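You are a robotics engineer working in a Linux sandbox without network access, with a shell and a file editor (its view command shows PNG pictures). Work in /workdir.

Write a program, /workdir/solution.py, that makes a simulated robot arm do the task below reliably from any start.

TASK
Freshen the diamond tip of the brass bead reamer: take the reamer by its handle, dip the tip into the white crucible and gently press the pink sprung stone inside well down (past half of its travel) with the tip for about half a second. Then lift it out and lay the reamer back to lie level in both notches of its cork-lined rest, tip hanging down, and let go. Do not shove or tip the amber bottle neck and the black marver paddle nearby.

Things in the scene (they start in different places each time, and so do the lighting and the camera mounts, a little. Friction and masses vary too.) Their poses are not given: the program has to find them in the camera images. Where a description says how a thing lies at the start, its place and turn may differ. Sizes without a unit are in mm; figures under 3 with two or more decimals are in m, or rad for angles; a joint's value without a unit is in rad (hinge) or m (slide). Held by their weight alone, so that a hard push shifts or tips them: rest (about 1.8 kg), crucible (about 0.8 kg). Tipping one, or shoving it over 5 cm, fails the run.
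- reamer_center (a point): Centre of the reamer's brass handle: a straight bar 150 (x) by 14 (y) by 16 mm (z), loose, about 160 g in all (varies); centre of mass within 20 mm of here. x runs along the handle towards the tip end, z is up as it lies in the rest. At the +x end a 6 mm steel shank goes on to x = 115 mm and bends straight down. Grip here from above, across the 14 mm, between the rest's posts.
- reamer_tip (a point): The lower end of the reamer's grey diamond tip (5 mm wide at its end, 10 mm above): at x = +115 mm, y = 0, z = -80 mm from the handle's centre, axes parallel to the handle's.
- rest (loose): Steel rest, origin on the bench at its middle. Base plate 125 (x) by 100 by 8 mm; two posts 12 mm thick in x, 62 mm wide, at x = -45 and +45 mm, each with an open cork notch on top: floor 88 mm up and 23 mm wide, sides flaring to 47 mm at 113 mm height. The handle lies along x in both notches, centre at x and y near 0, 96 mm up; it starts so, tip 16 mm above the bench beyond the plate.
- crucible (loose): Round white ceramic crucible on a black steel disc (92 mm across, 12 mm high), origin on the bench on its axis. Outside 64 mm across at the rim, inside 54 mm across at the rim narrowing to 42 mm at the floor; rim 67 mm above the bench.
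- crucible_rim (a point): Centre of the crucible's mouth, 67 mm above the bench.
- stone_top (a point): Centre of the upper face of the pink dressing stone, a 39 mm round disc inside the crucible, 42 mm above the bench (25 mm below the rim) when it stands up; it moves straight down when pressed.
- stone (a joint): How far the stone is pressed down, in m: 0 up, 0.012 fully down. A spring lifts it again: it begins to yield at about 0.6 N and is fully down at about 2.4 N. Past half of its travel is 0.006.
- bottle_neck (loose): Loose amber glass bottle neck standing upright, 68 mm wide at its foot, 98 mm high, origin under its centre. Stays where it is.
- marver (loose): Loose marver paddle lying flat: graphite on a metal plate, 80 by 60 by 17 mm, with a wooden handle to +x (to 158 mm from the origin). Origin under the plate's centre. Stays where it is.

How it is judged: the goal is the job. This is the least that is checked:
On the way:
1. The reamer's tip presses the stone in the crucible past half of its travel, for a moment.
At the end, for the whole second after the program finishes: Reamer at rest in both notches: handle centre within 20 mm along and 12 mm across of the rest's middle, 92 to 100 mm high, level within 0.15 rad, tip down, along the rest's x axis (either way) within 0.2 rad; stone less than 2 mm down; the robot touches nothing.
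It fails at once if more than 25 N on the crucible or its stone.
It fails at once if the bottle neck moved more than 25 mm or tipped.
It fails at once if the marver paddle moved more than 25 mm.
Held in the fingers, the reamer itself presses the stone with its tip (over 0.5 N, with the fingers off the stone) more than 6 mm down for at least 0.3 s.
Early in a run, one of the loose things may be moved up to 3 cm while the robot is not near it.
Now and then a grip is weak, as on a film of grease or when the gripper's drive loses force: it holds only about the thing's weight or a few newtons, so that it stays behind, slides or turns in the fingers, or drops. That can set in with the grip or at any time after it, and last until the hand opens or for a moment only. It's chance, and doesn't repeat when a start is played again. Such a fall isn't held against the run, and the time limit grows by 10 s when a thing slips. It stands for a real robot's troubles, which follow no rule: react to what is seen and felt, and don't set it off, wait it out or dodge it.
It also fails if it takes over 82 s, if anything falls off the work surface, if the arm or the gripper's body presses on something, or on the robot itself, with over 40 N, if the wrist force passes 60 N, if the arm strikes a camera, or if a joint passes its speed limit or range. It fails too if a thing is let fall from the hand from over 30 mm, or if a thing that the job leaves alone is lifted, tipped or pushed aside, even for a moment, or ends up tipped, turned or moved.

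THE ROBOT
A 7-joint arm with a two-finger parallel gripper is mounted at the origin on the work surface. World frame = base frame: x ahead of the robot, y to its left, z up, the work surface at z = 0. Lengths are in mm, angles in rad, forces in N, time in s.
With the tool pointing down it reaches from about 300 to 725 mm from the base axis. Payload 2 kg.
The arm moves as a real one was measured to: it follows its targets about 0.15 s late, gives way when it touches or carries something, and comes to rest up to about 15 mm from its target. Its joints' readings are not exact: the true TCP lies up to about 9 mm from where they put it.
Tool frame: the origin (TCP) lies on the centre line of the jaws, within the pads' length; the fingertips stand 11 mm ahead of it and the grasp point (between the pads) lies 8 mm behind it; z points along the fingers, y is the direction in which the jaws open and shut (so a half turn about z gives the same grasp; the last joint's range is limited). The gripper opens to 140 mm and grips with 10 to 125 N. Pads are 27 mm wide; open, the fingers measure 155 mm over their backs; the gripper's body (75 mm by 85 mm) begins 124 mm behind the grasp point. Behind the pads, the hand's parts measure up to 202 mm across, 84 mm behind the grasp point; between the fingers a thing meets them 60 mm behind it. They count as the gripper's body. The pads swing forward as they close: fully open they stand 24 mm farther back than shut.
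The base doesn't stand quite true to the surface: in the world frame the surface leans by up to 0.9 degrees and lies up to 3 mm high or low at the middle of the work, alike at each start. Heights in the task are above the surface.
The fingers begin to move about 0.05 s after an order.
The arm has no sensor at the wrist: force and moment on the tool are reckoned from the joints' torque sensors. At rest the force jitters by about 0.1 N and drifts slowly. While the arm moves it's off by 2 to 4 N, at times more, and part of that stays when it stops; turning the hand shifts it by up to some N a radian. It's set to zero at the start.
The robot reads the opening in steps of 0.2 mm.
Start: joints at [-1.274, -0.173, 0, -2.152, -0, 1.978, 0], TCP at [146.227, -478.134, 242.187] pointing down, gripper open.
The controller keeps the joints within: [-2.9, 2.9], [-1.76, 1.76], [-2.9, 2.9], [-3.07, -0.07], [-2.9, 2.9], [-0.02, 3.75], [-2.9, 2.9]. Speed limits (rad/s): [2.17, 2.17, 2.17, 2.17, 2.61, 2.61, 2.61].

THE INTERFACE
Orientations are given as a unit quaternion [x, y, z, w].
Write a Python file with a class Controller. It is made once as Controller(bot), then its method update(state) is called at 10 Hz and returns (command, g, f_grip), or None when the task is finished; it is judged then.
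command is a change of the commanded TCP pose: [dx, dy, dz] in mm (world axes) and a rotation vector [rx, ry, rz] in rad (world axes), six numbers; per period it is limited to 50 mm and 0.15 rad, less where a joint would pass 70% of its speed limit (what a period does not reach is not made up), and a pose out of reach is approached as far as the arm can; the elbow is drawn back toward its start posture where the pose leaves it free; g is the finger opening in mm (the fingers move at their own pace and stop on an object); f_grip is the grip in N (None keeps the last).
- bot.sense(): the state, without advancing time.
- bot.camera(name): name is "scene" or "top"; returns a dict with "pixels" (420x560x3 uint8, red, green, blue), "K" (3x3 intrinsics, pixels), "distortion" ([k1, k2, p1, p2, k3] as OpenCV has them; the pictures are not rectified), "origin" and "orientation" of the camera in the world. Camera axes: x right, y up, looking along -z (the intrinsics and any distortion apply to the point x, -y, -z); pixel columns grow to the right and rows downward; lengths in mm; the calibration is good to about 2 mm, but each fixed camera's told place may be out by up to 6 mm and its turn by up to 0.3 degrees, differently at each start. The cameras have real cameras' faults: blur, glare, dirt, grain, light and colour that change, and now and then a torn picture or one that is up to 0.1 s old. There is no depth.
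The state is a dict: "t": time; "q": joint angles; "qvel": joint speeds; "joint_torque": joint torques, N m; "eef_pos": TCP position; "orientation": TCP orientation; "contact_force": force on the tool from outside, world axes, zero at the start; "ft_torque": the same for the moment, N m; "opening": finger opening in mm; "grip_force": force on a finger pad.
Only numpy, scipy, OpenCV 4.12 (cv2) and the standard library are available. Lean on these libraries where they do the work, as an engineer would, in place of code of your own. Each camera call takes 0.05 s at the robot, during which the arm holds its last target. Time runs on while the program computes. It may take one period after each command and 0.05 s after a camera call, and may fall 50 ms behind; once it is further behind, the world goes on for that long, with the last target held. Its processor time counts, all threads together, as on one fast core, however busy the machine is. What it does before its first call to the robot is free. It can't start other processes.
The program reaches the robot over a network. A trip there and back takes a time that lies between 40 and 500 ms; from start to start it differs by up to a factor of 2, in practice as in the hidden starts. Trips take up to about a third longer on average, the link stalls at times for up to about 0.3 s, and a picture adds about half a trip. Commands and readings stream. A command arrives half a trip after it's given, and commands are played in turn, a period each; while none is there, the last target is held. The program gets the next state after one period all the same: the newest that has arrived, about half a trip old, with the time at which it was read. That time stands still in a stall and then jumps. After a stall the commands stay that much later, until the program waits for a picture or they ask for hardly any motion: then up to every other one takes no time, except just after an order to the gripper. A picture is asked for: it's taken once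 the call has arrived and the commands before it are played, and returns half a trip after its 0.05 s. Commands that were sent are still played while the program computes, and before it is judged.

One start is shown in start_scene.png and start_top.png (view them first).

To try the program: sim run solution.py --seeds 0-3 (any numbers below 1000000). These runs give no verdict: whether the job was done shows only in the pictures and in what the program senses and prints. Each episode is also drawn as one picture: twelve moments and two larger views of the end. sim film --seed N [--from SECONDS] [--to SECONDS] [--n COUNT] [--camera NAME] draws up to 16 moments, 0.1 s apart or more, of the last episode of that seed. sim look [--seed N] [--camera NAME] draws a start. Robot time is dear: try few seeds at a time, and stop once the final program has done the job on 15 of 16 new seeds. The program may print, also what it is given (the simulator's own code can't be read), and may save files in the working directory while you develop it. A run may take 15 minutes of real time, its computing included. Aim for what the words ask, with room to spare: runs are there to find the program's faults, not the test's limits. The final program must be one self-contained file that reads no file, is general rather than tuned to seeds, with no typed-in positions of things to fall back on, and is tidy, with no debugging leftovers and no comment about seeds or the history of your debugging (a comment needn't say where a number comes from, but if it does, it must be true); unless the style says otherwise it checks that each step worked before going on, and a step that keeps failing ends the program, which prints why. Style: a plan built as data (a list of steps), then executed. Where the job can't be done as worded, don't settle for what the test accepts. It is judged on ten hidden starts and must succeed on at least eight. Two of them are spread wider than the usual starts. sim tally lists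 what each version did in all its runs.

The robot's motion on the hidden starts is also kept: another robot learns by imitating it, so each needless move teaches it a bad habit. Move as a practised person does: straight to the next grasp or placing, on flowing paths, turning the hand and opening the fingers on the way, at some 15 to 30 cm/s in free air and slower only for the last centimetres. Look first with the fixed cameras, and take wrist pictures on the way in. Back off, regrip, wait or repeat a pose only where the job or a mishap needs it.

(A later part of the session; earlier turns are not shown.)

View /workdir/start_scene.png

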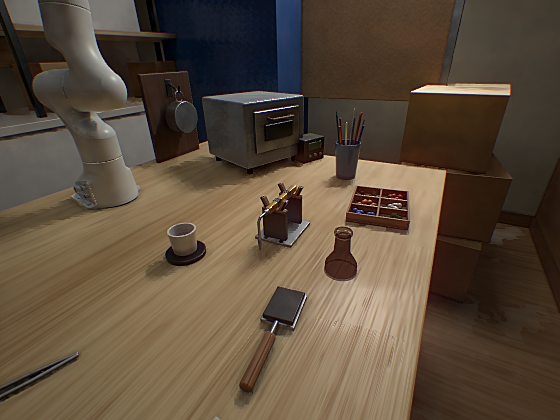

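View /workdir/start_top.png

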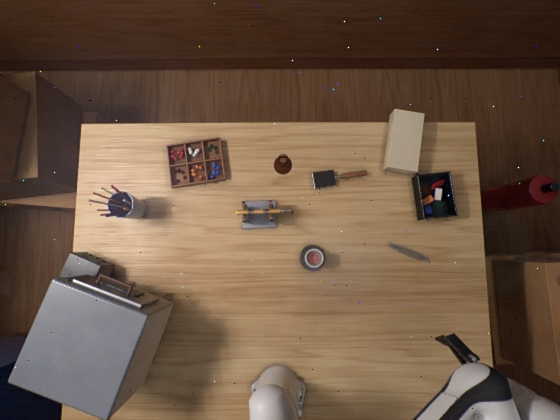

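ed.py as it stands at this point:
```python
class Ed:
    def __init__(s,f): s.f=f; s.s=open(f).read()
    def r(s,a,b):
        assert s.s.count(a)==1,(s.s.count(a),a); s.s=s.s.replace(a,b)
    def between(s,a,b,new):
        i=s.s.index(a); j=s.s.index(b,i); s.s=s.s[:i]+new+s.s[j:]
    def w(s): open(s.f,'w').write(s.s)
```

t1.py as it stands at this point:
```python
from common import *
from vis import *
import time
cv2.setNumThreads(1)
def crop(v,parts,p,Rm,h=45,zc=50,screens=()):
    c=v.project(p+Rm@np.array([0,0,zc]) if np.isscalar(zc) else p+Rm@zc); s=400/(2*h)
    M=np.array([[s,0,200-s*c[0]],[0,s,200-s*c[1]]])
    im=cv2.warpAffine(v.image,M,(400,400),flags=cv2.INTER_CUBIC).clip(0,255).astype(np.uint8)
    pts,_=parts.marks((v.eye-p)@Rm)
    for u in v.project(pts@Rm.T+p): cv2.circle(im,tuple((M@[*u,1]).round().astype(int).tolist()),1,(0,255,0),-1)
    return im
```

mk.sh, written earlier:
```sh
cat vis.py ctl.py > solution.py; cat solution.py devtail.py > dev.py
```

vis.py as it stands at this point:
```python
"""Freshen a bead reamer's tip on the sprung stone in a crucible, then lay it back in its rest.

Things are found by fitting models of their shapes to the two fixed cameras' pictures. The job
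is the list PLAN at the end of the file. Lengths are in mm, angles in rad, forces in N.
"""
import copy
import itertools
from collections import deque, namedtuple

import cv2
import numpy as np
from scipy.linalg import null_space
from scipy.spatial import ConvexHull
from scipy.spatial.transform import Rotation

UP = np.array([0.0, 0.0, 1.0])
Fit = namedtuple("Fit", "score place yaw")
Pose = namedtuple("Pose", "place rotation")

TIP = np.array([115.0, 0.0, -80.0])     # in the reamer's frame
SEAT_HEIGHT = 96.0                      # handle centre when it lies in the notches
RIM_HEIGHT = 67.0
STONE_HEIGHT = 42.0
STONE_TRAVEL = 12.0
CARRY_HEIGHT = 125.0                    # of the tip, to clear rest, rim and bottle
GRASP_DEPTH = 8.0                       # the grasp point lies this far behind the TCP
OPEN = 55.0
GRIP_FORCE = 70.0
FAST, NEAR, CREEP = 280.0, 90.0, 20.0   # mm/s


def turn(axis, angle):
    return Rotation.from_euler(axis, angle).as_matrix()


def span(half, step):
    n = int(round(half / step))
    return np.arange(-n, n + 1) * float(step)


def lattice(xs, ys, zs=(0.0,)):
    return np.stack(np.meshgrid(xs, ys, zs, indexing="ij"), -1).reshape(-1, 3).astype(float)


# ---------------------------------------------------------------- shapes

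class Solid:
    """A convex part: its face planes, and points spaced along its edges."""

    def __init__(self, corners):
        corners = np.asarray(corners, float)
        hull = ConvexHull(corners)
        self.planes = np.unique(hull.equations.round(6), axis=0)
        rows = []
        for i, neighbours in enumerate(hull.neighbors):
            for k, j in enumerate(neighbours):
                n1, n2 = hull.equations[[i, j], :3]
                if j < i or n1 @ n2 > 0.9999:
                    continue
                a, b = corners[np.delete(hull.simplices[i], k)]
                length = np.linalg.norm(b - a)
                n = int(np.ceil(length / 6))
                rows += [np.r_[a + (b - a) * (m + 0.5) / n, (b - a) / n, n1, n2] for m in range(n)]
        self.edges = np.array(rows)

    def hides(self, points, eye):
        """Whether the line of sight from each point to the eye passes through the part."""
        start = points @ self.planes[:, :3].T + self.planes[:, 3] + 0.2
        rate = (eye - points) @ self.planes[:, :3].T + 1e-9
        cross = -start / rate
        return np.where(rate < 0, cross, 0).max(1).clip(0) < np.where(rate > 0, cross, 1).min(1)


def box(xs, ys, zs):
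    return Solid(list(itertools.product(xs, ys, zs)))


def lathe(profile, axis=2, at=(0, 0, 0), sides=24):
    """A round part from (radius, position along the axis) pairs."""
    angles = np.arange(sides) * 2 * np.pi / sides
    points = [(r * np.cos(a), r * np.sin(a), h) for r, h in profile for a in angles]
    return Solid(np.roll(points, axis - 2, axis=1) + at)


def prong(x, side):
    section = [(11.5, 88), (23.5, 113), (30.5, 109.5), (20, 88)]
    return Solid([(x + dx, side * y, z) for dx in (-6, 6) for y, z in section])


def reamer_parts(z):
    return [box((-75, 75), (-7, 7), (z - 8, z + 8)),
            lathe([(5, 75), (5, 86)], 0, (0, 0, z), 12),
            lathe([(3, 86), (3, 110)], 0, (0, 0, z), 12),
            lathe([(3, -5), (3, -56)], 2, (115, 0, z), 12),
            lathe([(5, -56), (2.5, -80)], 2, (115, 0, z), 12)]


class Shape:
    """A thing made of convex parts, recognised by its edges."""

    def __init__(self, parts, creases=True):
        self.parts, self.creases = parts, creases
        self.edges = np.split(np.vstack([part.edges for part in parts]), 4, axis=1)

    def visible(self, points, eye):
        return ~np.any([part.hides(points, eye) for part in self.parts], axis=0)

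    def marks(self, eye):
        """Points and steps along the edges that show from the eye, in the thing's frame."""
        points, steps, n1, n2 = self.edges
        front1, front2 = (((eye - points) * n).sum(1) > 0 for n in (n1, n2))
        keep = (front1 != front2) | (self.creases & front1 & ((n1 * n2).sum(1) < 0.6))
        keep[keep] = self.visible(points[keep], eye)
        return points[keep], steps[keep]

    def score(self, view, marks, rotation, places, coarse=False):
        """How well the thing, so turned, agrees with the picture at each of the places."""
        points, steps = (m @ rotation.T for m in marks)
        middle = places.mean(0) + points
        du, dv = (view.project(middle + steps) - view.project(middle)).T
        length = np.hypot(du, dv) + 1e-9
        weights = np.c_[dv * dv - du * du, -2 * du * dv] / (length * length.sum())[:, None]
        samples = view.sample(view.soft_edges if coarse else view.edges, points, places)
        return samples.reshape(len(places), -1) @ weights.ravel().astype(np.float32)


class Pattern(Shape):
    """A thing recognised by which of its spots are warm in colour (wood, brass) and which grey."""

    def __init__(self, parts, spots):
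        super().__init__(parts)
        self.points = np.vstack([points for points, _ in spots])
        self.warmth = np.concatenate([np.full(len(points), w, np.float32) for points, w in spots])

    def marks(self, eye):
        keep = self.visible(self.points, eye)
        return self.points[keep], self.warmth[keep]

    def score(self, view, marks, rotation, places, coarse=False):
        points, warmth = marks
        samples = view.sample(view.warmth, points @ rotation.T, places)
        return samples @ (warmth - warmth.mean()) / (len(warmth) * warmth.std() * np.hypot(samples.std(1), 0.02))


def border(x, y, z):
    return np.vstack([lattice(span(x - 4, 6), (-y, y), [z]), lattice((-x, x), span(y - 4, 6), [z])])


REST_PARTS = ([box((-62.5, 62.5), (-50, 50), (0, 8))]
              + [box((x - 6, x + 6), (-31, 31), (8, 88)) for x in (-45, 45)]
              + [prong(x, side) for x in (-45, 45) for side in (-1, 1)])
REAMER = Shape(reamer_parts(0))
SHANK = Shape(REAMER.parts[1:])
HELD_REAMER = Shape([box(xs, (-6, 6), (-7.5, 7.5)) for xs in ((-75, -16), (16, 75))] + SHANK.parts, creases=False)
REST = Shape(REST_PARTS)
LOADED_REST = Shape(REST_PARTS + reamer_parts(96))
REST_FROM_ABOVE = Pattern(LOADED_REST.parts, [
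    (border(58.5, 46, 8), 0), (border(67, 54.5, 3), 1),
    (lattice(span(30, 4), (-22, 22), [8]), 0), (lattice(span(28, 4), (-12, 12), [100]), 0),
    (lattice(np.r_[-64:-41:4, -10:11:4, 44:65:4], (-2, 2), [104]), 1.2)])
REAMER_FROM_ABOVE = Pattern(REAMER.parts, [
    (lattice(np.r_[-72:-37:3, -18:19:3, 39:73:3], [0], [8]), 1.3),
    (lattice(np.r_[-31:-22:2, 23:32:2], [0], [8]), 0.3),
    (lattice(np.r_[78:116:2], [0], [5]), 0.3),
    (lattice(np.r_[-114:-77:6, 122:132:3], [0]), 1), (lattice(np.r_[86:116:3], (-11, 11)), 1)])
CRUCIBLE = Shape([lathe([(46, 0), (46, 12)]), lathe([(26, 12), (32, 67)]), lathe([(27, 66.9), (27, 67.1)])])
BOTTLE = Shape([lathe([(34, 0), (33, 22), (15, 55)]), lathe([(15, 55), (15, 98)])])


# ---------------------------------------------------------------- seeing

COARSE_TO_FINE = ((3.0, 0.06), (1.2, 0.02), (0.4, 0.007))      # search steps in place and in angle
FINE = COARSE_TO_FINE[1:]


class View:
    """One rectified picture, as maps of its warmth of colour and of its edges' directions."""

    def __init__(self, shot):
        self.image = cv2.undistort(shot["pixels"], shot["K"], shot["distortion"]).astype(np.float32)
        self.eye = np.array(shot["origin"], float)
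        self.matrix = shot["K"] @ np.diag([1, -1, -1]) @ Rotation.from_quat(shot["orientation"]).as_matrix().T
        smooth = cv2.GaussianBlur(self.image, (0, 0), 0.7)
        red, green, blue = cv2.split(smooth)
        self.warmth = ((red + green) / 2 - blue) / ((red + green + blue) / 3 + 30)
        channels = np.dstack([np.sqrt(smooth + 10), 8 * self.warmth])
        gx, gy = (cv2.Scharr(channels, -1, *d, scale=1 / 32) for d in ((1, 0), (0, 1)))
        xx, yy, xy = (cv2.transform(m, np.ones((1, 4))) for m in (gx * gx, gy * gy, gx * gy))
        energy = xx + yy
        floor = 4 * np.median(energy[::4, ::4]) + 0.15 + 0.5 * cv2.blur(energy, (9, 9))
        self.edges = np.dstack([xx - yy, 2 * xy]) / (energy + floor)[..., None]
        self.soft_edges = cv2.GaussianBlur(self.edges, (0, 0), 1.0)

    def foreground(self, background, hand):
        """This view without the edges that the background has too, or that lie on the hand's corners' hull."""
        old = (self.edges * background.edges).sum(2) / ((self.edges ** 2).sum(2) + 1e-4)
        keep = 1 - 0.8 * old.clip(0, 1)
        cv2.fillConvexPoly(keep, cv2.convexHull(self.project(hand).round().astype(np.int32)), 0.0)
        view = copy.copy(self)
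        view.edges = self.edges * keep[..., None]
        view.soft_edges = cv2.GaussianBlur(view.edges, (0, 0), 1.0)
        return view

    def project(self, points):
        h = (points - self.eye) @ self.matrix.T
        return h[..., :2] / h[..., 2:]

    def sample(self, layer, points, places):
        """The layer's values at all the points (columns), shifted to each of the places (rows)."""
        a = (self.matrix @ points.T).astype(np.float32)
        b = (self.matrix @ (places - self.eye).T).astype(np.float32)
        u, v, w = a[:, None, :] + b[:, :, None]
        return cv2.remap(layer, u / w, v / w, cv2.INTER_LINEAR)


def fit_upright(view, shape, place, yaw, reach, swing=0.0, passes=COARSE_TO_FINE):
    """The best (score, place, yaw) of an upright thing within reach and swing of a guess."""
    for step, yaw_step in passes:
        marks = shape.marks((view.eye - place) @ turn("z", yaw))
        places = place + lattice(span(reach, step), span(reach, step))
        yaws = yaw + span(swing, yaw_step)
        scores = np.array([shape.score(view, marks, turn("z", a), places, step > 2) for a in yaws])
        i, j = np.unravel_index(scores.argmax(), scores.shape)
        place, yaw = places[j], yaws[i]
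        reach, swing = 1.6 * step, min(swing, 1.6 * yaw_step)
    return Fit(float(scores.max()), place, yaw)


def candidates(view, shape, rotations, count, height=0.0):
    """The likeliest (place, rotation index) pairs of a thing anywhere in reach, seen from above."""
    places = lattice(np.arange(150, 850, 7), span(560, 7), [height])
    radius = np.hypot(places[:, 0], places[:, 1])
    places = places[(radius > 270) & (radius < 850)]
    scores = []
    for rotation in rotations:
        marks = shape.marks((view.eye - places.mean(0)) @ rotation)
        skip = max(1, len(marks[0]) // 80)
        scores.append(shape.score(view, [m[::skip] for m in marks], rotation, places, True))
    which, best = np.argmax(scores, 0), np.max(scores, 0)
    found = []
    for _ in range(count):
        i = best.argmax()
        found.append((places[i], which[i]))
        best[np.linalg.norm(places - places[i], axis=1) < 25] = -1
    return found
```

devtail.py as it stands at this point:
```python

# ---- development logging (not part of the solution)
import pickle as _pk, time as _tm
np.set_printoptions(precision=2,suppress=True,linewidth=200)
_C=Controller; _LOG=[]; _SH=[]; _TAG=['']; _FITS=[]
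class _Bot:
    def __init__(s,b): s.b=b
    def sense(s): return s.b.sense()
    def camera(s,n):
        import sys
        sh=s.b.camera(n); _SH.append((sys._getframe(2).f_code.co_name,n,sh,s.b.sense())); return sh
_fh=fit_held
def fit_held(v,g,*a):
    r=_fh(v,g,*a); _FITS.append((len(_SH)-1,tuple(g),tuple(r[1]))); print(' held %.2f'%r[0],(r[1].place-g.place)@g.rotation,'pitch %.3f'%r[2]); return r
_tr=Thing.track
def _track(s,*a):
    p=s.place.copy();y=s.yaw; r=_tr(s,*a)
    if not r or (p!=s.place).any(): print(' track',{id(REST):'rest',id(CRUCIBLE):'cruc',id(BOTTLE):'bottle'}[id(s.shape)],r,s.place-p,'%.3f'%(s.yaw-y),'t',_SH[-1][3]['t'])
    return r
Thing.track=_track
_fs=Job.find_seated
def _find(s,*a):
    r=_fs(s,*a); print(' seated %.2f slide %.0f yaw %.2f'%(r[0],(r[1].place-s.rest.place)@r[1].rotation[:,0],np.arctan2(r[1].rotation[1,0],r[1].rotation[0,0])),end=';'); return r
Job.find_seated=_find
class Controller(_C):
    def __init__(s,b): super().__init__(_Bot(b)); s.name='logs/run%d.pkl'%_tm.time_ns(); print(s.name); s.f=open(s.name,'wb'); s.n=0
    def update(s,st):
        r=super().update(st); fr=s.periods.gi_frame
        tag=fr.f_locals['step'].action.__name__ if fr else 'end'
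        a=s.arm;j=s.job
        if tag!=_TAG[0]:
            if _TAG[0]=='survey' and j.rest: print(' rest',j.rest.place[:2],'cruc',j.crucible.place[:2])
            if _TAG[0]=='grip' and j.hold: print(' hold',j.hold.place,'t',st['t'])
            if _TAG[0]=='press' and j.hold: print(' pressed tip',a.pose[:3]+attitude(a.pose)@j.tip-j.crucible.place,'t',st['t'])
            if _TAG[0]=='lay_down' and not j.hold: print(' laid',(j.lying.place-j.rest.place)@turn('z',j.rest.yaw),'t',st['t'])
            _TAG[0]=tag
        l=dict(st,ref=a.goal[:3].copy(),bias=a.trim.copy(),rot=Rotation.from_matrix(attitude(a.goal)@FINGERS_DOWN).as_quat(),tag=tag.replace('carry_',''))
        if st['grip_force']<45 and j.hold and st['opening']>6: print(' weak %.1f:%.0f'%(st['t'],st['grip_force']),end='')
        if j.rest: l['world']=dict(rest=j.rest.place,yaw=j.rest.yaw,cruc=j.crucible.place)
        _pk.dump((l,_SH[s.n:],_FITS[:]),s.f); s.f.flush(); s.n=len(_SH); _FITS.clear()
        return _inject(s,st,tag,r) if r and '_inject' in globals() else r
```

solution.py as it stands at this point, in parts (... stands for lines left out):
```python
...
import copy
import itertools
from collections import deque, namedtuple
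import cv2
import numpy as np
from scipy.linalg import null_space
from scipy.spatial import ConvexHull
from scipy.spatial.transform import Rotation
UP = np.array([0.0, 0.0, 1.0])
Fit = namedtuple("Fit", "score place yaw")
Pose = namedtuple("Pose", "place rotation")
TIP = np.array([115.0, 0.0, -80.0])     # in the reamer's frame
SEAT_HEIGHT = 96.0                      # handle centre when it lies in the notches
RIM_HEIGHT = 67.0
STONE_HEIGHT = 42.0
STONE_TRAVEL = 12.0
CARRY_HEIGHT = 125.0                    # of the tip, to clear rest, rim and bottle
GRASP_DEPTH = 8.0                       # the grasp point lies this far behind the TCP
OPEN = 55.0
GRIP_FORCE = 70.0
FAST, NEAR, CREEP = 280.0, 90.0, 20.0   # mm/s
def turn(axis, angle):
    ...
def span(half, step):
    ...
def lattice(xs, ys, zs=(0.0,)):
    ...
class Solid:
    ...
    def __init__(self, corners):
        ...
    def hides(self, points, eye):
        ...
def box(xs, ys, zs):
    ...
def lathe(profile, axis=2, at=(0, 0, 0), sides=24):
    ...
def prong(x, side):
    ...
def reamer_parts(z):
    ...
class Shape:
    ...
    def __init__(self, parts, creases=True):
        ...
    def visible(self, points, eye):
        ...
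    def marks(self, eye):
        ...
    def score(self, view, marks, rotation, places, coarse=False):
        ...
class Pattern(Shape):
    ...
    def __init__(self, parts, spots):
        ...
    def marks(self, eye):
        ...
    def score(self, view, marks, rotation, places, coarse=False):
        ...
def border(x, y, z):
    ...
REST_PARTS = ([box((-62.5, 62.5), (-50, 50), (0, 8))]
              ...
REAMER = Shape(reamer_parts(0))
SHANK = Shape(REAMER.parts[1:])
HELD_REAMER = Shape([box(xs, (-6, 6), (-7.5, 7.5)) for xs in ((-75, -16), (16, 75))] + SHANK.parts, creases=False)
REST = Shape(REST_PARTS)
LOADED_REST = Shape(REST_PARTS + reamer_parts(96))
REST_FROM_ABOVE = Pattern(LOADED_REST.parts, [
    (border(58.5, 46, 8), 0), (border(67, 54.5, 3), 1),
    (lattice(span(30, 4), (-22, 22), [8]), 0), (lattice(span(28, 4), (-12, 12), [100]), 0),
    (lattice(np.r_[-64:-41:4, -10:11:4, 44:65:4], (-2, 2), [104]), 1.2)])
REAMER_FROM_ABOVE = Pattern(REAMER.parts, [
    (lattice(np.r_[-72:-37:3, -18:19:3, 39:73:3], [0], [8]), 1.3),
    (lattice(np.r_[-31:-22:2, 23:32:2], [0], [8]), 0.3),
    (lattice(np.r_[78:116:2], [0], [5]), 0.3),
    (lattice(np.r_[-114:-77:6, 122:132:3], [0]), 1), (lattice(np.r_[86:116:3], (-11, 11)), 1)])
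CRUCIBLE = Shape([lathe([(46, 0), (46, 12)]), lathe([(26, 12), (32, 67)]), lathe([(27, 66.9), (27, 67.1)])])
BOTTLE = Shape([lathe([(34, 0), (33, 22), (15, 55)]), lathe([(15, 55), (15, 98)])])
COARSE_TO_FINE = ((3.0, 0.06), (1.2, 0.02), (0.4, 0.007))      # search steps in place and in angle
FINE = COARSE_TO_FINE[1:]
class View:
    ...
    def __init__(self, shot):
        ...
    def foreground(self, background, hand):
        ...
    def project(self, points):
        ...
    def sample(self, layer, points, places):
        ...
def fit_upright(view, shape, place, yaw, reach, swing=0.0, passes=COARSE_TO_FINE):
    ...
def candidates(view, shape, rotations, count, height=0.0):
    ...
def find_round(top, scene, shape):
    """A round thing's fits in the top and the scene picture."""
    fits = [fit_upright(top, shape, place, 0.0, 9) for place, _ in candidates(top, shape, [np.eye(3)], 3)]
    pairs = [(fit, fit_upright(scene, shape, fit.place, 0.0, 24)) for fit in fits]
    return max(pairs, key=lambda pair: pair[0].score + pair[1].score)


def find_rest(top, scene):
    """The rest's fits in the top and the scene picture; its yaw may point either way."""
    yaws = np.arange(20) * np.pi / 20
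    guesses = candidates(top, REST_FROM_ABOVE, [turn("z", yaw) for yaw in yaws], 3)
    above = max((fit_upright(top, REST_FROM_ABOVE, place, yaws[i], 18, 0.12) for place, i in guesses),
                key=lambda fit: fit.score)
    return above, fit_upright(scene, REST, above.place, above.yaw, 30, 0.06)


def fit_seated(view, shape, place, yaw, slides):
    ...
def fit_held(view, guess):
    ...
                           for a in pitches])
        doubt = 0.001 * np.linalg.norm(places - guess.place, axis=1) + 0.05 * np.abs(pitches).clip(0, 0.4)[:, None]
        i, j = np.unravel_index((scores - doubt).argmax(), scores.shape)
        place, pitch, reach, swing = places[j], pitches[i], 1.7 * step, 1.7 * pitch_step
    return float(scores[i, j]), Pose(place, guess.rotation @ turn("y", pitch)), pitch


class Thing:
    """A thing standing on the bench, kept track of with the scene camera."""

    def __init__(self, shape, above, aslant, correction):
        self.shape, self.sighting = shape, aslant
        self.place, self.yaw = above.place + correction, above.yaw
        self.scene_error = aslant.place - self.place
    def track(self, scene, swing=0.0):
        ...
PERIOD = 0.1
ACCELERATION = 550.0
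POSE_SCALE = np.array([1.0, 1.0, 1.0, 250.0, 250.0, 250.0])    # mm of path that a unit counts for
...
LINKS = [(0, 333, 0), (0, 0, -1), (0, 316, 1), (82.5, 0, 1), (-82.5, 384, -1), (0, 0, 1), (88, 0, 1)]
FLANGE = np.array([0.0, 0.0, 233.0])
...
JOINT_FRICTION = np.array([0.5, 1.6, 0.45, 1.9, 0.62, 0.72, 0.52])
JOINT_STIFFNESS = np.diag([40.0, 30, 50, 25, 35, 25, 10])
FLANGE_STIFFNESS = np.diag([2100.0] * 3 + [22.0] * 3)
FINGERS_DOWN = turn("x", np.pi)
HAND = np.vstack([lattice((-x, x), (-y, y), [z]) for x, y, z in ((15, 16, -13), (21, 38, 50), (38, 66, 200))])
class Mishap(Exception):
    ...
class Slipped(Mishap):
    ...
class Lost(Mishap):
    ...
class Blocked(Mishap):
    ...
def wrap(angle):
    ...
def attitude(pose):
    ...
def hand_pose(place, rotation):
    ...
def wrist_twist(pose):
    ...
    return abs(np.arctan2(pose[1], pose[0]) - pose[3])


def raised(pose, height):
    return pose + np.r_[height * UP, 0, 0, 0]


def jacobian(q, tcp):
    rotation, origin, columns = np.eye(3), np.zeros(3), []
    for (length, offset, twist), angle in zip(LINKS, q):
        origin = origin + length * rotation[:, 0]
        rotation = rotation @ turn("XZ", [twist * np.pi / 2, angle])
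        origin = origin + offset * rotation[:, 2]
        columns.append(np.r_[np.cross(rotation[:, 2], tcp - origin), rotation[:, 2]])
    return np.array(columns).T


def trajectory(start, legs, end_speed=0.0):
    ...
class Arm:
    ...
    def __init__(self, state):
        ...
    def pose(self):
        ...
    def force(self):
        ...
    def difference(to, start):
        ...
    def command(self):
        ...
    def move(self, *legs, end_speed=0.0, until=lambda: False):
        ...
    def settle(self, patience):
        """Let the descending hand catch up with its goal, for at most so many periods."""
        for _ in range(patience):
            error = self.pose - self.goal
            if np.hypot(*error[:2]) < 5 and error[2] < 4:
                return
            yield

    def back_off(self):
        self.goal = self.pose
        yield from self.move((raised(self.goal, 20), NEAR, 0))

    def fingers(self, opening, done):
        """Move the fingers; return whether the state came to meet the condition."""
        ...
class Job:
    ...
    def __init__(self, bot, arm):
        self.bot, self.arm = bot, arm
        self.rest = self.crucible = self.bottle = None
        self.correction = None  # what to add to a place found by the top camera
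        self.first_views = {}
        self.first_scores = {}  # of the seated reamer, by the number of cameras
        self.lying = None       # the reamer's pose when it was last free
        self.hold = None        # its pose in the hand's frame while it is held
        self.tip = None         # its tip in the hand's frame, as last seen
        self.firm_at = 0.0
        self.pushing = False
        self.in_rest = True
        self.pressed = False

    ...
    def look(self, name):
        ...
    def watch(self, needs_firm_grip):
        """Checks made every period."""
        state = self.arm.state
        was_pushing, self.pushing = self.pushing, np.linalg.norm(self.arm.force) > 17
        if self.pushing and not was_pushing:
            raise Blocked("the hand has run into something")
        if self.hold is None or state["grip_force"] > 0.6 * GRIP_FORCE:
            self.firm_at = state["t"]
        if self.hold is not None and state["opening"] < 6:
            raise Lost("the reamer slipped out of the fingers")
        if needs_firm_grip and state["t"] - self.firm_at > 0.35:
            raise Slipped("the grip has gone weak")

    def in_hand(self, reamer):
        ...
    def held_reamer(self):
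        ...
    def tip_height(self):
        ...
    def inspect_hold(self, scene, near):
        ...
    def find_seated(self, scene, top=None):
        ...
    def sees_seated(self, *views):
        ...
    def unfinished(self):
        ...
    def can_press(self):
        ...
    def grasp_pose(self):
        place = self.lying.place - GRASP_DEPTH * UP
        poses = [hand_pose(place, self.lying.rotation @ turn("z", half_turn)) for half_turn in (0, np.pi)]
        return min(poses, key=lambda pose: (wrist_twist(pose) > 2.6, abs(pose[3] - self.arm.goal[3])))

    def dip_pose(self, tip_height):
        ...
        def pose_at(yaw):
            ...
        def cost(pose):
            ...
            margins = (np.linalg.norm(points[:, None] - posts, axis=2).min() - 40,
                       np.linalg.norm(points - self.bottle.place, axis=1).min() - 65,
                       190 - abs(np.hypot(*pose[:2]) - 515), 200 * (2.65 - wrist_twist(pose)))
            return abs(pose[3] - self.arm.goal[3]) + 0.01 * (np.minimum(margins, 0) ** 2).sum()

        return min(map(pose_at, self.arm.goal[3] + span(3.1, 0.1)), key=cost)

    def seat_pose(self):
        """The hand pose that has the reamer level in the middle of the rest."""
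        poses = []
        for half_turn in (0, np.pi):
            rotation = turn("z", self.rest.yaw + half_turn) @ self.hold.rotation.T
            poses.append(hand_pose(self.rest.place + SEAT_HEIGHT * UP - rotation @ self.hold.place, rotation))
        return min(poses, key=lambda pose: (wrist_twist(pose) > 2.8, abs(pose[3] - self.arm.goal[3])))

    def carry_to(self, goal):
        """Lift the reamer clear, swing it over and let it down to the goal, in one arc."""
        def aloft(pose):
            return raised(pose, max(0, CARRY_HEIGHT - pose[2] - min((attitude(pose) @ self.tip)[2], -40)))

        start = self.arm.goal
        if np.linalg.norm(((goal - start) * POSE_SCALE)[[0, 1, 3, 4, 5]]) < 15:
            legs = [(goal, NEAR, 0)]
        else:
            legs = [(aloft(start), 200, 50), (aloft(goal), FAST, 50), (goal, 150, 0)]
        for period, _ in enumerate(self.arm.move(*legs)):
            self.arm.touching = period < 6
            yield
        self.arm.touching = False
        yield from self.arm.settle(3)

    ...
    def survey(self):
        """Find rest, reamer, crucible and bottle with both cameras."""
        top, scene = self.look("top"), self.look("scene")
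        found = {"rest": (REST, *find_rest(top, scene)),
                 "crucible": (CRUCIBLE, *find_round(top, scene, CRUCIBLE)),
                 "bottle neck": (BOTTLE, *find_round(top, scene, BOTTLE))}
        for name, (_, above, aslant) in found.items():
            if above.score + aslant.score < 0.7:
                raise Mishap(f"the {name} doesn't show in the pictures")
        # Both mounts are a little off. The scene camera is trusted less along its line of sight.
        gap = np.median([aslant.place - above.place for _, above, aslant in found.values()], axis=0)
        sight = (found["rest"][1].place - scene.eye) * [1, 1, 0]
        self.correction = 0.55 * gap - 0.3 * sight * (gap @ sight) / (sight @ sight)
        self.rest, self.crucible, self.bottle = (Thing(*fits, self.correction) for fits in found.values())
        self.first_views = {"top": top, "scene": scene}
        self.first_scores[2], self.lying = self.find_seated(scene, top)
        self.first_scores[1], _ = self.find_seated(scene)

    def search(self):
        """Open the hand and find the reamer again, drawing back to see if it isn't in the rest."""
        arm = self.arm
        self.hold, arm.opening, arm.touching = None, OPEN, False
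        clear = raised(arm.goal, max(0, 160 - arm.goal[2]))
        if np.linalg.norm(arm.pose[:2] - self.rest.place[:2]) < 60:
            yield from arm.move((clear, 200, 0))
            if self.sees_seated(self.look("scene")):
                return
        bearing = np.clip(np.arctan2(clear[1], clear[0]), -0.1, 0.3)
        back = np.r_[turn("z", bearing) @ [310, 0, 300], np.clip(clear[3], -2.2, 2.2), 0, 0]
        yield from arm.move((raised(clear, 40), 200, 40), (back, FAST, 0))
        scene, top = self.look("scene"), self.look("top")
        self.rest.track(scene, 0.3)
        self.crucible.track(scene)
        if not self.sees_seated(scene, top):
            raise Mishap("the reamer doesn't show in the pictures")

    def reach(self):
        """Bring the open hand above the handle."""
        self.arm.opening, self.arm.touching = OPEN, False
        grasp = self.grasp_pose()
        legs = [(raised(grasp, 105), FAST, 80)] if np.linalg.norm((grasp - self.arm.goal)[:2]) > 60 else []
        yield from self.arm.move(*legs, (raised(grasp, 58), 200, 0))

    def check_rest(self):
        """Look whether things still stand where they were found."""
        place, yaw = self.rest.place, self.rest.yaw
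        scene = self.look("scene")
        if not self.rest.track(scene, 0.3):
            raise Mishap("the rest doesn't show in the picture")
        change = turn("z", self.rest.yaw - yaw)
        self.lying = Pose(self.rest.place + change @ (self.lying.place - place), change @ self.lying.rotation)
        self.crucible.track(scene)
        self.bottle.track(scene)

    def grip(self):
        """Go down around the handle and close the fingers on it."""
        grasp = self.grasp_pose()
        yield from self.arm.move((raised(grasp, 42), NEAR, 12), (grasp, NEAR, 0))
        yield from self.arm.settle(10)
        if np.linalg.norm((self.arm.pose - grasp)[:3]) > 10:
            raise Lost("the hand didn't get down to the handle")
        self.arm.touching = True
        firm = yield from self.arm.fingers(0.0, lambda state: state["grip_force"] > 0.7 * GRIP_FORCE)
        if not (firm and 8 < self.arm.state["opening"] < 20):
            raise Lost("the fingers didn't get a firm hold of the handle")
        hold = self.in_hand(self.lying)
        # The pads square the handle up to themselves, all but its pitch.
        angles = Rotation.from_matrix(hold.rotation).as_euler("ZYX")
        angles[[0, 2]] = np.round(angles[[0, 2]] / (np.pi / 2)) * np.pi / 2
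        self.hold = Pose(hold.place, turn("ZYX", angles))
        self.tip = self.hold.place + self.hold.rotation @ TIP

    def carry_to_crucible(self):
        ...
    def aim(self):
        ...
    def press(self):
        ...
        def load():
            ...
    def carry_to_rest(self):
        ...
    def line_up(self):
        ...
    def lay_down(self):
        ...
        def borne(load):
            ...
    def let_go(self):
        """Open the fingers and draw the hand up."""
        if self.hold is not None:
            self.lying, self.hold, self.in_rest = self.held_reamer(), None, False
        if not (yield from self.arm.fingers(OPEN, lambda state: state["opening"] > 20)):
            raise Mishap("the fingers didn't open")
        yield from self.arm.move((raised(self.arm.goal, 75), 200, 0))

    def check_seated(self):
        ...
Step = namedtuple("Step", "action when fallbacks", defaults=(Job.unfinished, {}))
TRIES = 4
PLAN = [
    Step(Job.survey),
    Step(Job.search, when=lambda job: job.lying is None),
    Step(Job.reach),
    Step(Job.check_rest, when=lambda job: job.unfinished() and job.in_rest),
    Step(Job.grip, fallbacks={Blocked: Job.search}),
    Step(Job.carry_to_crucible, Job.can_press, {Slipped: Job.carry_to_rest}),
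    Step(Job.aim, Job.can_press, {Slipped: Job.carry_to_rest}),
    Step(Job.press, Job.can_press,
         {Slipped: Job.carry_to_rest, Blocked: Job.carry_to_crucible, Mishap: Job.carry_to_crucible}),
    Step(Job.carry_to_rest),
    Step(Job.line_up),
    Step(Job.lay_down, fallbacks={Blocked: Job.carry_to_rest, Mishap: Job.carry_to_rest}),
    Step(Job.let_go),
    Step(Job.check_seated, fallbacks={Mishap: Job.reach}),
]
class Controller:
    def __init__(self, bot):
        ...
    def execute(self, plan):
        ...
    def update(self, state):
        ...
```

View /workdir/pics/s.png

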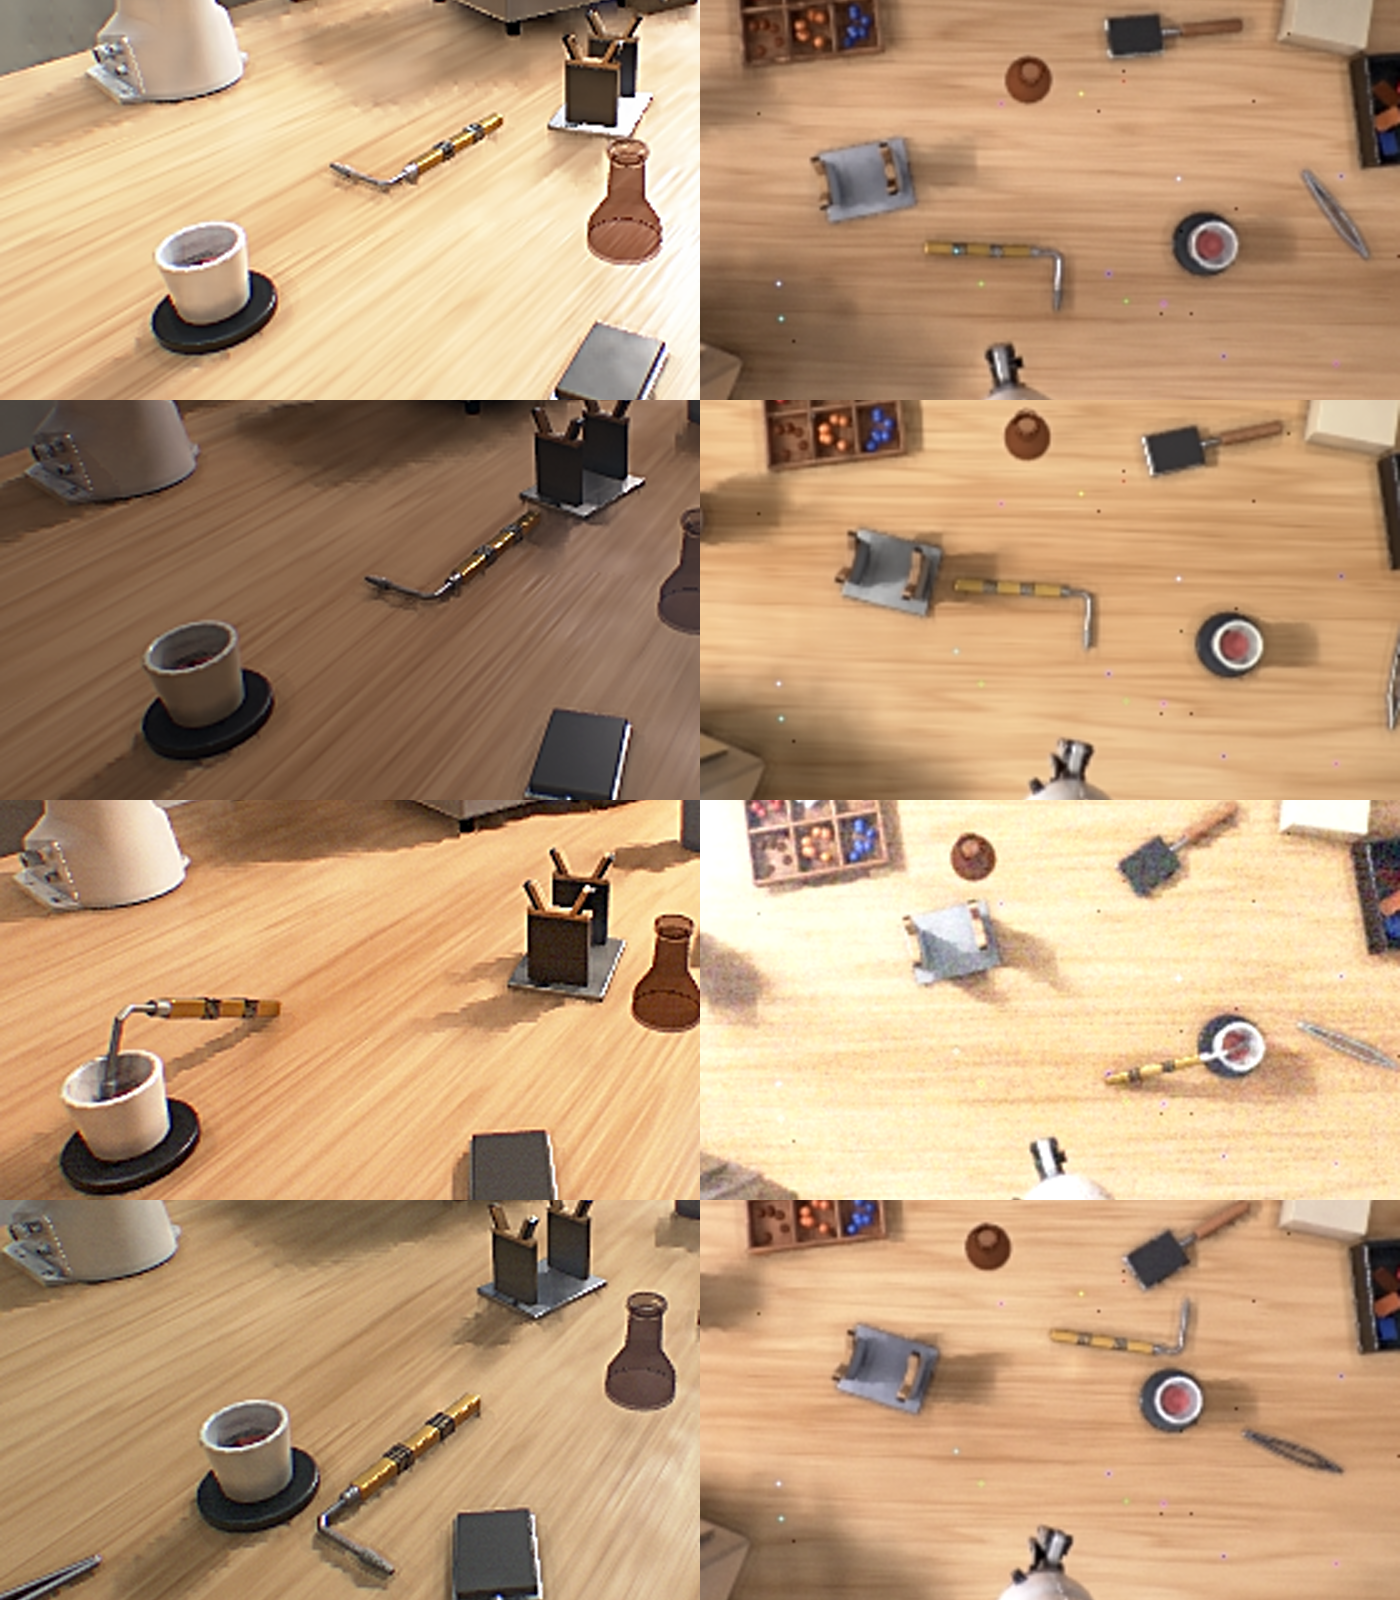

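```bash
cd /workdir; python3 - <<'E'
from ed import Ed
e=Ed('vis.py')
e.r('''    def foreground(self, background, hand):
        """This view without the edges that the background has too, or that lie on the hand's corners' hull."""''','''    def foreground(self, background, hand):
        """This view without the edges that the background has too, nor those between the hand's corners."""''')
e.r('''def candidates(view, shape, rotations, count, height=0.0):
    """The likeliest (place, rotation index) pairs of a thing anywhere in reach, seen from above."""
    places = lattice(np.arange(150, 850, 7), span(560, 7), [height])
    radius = np.hypot(places[:, 0], places[:, 1])
    places = places[(radius > 270) & (radius < 850)]
''','''def bench_places():
    places = lattice(np.arange(150, 880, 7), span(560, 7))
    radius = np.linalg.norm(places, axis=1)
    return places[(radius > 270) & (radius < 880)]


def candidates(view, shape, rotations, count, places):
    """The likeliest (place, rotation index) pairs of a thing seen from above."""
''')
e.r("HELD_REAMER = ","REAMER_ENDS = ")
e.w()
e=Ed('ctl.py')
e.s=e.s.replace("HELD_REAMER","REAMER_ENDS")
e.r("    fits = [fit_upright(top, shape, place, 0.0, 9) for place, _ in candidates(top, shape, [np.eye(3)], 3)]","    guesses = candidates(top, shape, [np.eye(3)], 3, bench_places())\n    fits = [fit_upright(top, shape, place, 0.0, 9) for place, _ in guesses]")
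e.r("for yaw in yaws], 3)","for yaw in yaws], 3, bench_places())")
e.r('''class Thing:''','''def find_fallen(top, scene, scene_offset, near):
    """The (score, pose) of a reamer that lies on its side or leans on something near a place."""
    def refine(place, rotation):
        for step, angle in [(4.0, 0.1)] * 4 + [(2.0, 0.04)] * 3 + [(0.8, 0.015)] * 3:
            places = place + lattice(*[span(step, step)] * 3)
            turns = Rotation.from_rotvec(lattice(*[span(angle, angle)] * 3) * [2.5, 1, 0.6]).as_matrix()
            scores = 0
            for view, seen in ((top, places), (scene, places + scene_offset)):
                marks = REAMER_ENDS.marks((view.eye - place) @ rotation)
                scores += np.array([REAMER_ENDS.score(view, marks, r, seen, step > 1) for r in rotation @ turns]) / 2
            i, j = np.unravel_index(scores.argmax(), scores.shape)
            place, rotation = places[j], rotation @ turns[i]
        return scores.max(), Pose(place, rotation)

    area = bench_places()
    area = area[np.linalg.norm((area - near)[:, :2], axis=1) < 260]
    fits = []
    for pitch, roll in [(0, np.pi / 2), (0, -np.pi / 2), (-0.45, 0), (-0.3, 1.2), (-0.3, -1.2)]:
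        rotations = [turn("ZYX", [yaw, pitch, roll]) for yaw in np.arange(56) * np.pi / 28]
        guesses = candidates(top, REAMER_ENDS, rotations, 2, area + (7 - 75 * np.sin(pitch)) * UP)
        fits += [refine(place, rotations[i]) for place, i in guesses]
    score, (place, rotation) = max(fits, key=lambda fit: fit[0])
    yaw, pitch, roll = Rotation.from_matrix(rotation).as_euler("ZYX")
    if place[2] < 15 and abs(pitch) < 0.1:
        place, rotation = np.r_[place[:2], 7], turn("ZYX", [yaw, 0, np.copysign(np.pi / 2, roll)])
    return score, Pose(place, rotation)


class Thing:''')
e.r('''def jacobian(''','''def withdrawn(pose, distance):
    """The pose drawn back along the fingers."""
    return pose + np.r_[distance * attitude(pose)[:, 2], 0, 0, 0]


def comfortable(rotation):
    """The hand's rotation with no more pitch and roll than the wrist and the room around it allow."""
    angles = Rotation.from_matrix(rotation).as_euler("ZYX")
    return turn("ZYX", angles.clip([-np.pi, -0.6, -0.75], [np.pi, 0.6, 0.75]))


def jacobian(''')
e.r('''        place = self.lying.place - GRASP_DEPTH * UP
        poses = [hand_pose(place, self.lying.rotation @ turn("z", half_turn)) for half_turn in (0, np.pi)]
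''','''        """The hand pose around the handle's middle, coming from whichever of its faces is uppermost."""
        faces = [self.lying.rotation @ turn("x", quarter * np.pi / 2) for quarter in range(4)]
        rotation = comfortable(max(faces, key=lambda face: face[2, 2]))
        place = self.lying.place - GRASP_DEPTH * rotation[:, 2]
        place[2] = max(place[2], LOWEST)
        poses = [hand_pose(place, rotation @ turn("z", half_turn)) for half_turn in (0, np.pi)]
''')
e.between("    def seat_pose","    def carry_to(",'''    def seat_pose(self):
        """The hand pose that has the reamer in the middle of the rest, as near level and tip down as may be.

        One that was picked up from its side is laid in half rolled, and drops tip down when let go.
        """
        poses = []
        for half_turn in (0, np.pi):
            rotation = comfortable(turn("z", self.rest.yaw + half_turn) @ self.hold.rotation.T)
            reamer = rotation @ self.hold.rotation
            height = max(SEAT_HEIGHT + 45 * abs(reamer[2, 0]) + 4 * abs(reamer[2, 1]), -(reamer @ TIP)[2])
            poses.append(hand_pose(self.rest.place + height * UP - rotation @ self.hold.place, rotation))

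        def cost(pose):
            leans_out_of_reach = attitude(pose)[:2, 2] @ pose[:2] > 0.35 * np.hypot(*pose[:2])
            return leans_out_of_reach, wrist_twist(pose) > 2.8, abs(pose[3] - self.arm.goal[3])

        return min(poses, key=cost)

''')
e.r('''        if not self.sees_seated(scene, top):
            raise Mishap("the reamer doesn't show in the pictures")
''','''        if self.sees_seated(scene, top):
            return
        hand = arm.pose[:3] + HAND @ attitude(arm.pose).T
        nearest = min(self.rest, self.crucible, key=lambda thing: np.linalg.norm(thing.place - self.last_felt))
        score, pose = find_fallen(top.foreground(self.first_views["top"], hand),
                                  scene.foreground(self.first_views["scene"], hand),
                                  self.correction + nearest.scene_error, self.last_felt)
        if score < 0.15:
            raise Mishap("the reamer doesn't show in the pictures")
        self.lying = Pose(pose.place + self.correction, pose.rotation)
        if not 290 < np.hypot(*self.lying.place[:2]) < 735:
            raise Mishap("the reamer lies out of reach")
''')
e.r('''        yield from arm.move((raised(clear, 40), 200, 40), (back, FAST, 0))
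''','''        if not np.allclose(back, arm.goal):
            yield from arm.move((raised(clear, 40), 200, 40), (back, FAST, 0))
''')
e.r('''            self.firm_at = state["t"]
''','''            self.firm_at = state["t"]
            if self.hold is not None:
                self.last_felt = state["eef_pos"]
''')
e.r("        self.firm_at = 0.0\n","        self.last_felt = None   # where the hand last had a firm hold of it\n        self.firm_at = 0.0\n")
e.r("        self.first_scores[1], _ = self.find_seated(scene)\n","        self.first_scores[1], _ = self.find_seated(scene)\n        self.last_felt = self.lying.place\n")
e.between("        legs = [(raised(grasp, 105)","    def check_rest",'''        above = withdrawn(grasp, 58)
        over = raised(above, max(45, 190 - above[2]))
        legs = [(over, FAST, 80)] if np.linalg.norm((grasp - self.arm.goal)[:2]) > 70 else []
        yield from self.arm.move(*legs, (above, 200, 0))

''')
e.r('''        yield from self.arm.move((raised(grasp, 42), NEAR, 12), (grasp, NEAR, 0))
        yield from self.arm.settle(10)
''','''        yield from self.arm.move((withdrawn(grasp, 42), NEAR, 12), (grasp, NEAR, 0))
        yield from self.arm.settle(10)
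''')
e.r('''        self.arm.touching = True
        firm''','''        self.arm.touching = True
        if grasp[2] <= LOWEST:
            yield from self.arm.touch_down(24)
        firm''')
e.r('''    def back_off(self):''','''    def touch_down(self, depth):
        """Feel for the bench with the fingertips and stop just clear of it."""
        free = self.force[2]
        if (yield from self.move((raised(self.goal, -depth), 0.7 * CREEP, 0), until=lambda: self.force[2] > free + 3)):
            yield from self.move((raised(self.goal, self.pose[2] + 2 - self.goal[2]), NEAR, 0))

    def rebase(self):
        """Take the hand's pose for its goal if a joint's limit has kept it from getting there."""
        error = self.difference(self.pose, self.goal)
        if np.linalg.norm(error * POSE_SCALE) > 28:
            self.sent = Pose(self.sent.place + error[:3],
                             Rotation.from_rotvec(error[3:]).as_matrix() @ self.sent.rotation)
            self.goal = self.pose

    def back_off(self):''')
e.r("        yield from self.arm.move((raised(self.arm.goal, 75), 200, 0))","        self.arm.rebase()\n        yield from self.arm.move((withdrawn(self.arm.goal, 75), 200, 0))")
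e.w()
e=Ed('vis.py')
e.r("OPEN = 55.0","LOWEST = 21.0                           # below this height of the TCP the bench is felt for\nOPEN = 55.0")
e.w()
e=Ed('devtail.py')
e.r("_tr=Thing.track","""_ff=find_fallen
def find_fallen(*a):
    r=_ff(*a); print(' fallen %.2f'%r[0],r[1].place,Rotation.from_matrix(r[1].rotation).as_euler('ZYX')); return r
_tr=Thing.track""")
e.w()
E
sh mk.sh; cat > t11.py <<'E'
from t1 import *
from solution import *
np.set_printoptions(precision=2,suppress=True)
L=[]
for f in sorted(glob.glob('logs/run*'))[14:]:
    log,sh,_=load(f); s=[x for x in sh if x[0]=='search']
    if any(x[1]=='top' for x in s):
        class B:
            def sense(s): return sh[0][3]
            def camera(s,n): return sh[n=='scene'][2]
        j=Controller(B()).job; j.survey(); st=s[-1][3]; hand=st['eef_pos']+HAND
        near=[l for l in log if l['grip_force']>50 and l['opening']>8][-1]['eef_pos']
        T=View(s[-1][2]).foreground(j.first_views['top'],hand);S=View(s[-2][2]).foreground(j.first_views['scene'],hand); off=j.correction+j.crucible.scene_error
        t=time.process_time(); sc,p=find_fallen(T,S,off,near); print(sc,p.place,R.from_matrix(p.rotation).as_euler('ZYX'),time.process_time()-t)
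        L+=[crop(T,REAMER_ENDS,*p,50,np.array([30,0,-20])),crop(S,REAMER_ENDS,p.place+off,p.rotation,55,np.array([30,0,-20]))]
save('s',grid(L,4))
E
OPENBLAS_NUM_THREADS=1 python3 t11.py
```

View /workdir/pics/s.png

```text
0.3357311 [447.6  41.6   7. ] [-1.63 -0.   -1.57] 1.476782776
0.31830233 [537.4  35.8   7. ] [-1.57  0.   -1.57] 1.5212934689999997
0.15095282 [ 442.8 -221.6    7. ] [-0.9   0.   -1.57] 1.4611662940000008
0.2954175 [ 583.8 -128.     7. ] [-1.68  0.    1.57] 1.505872128
```

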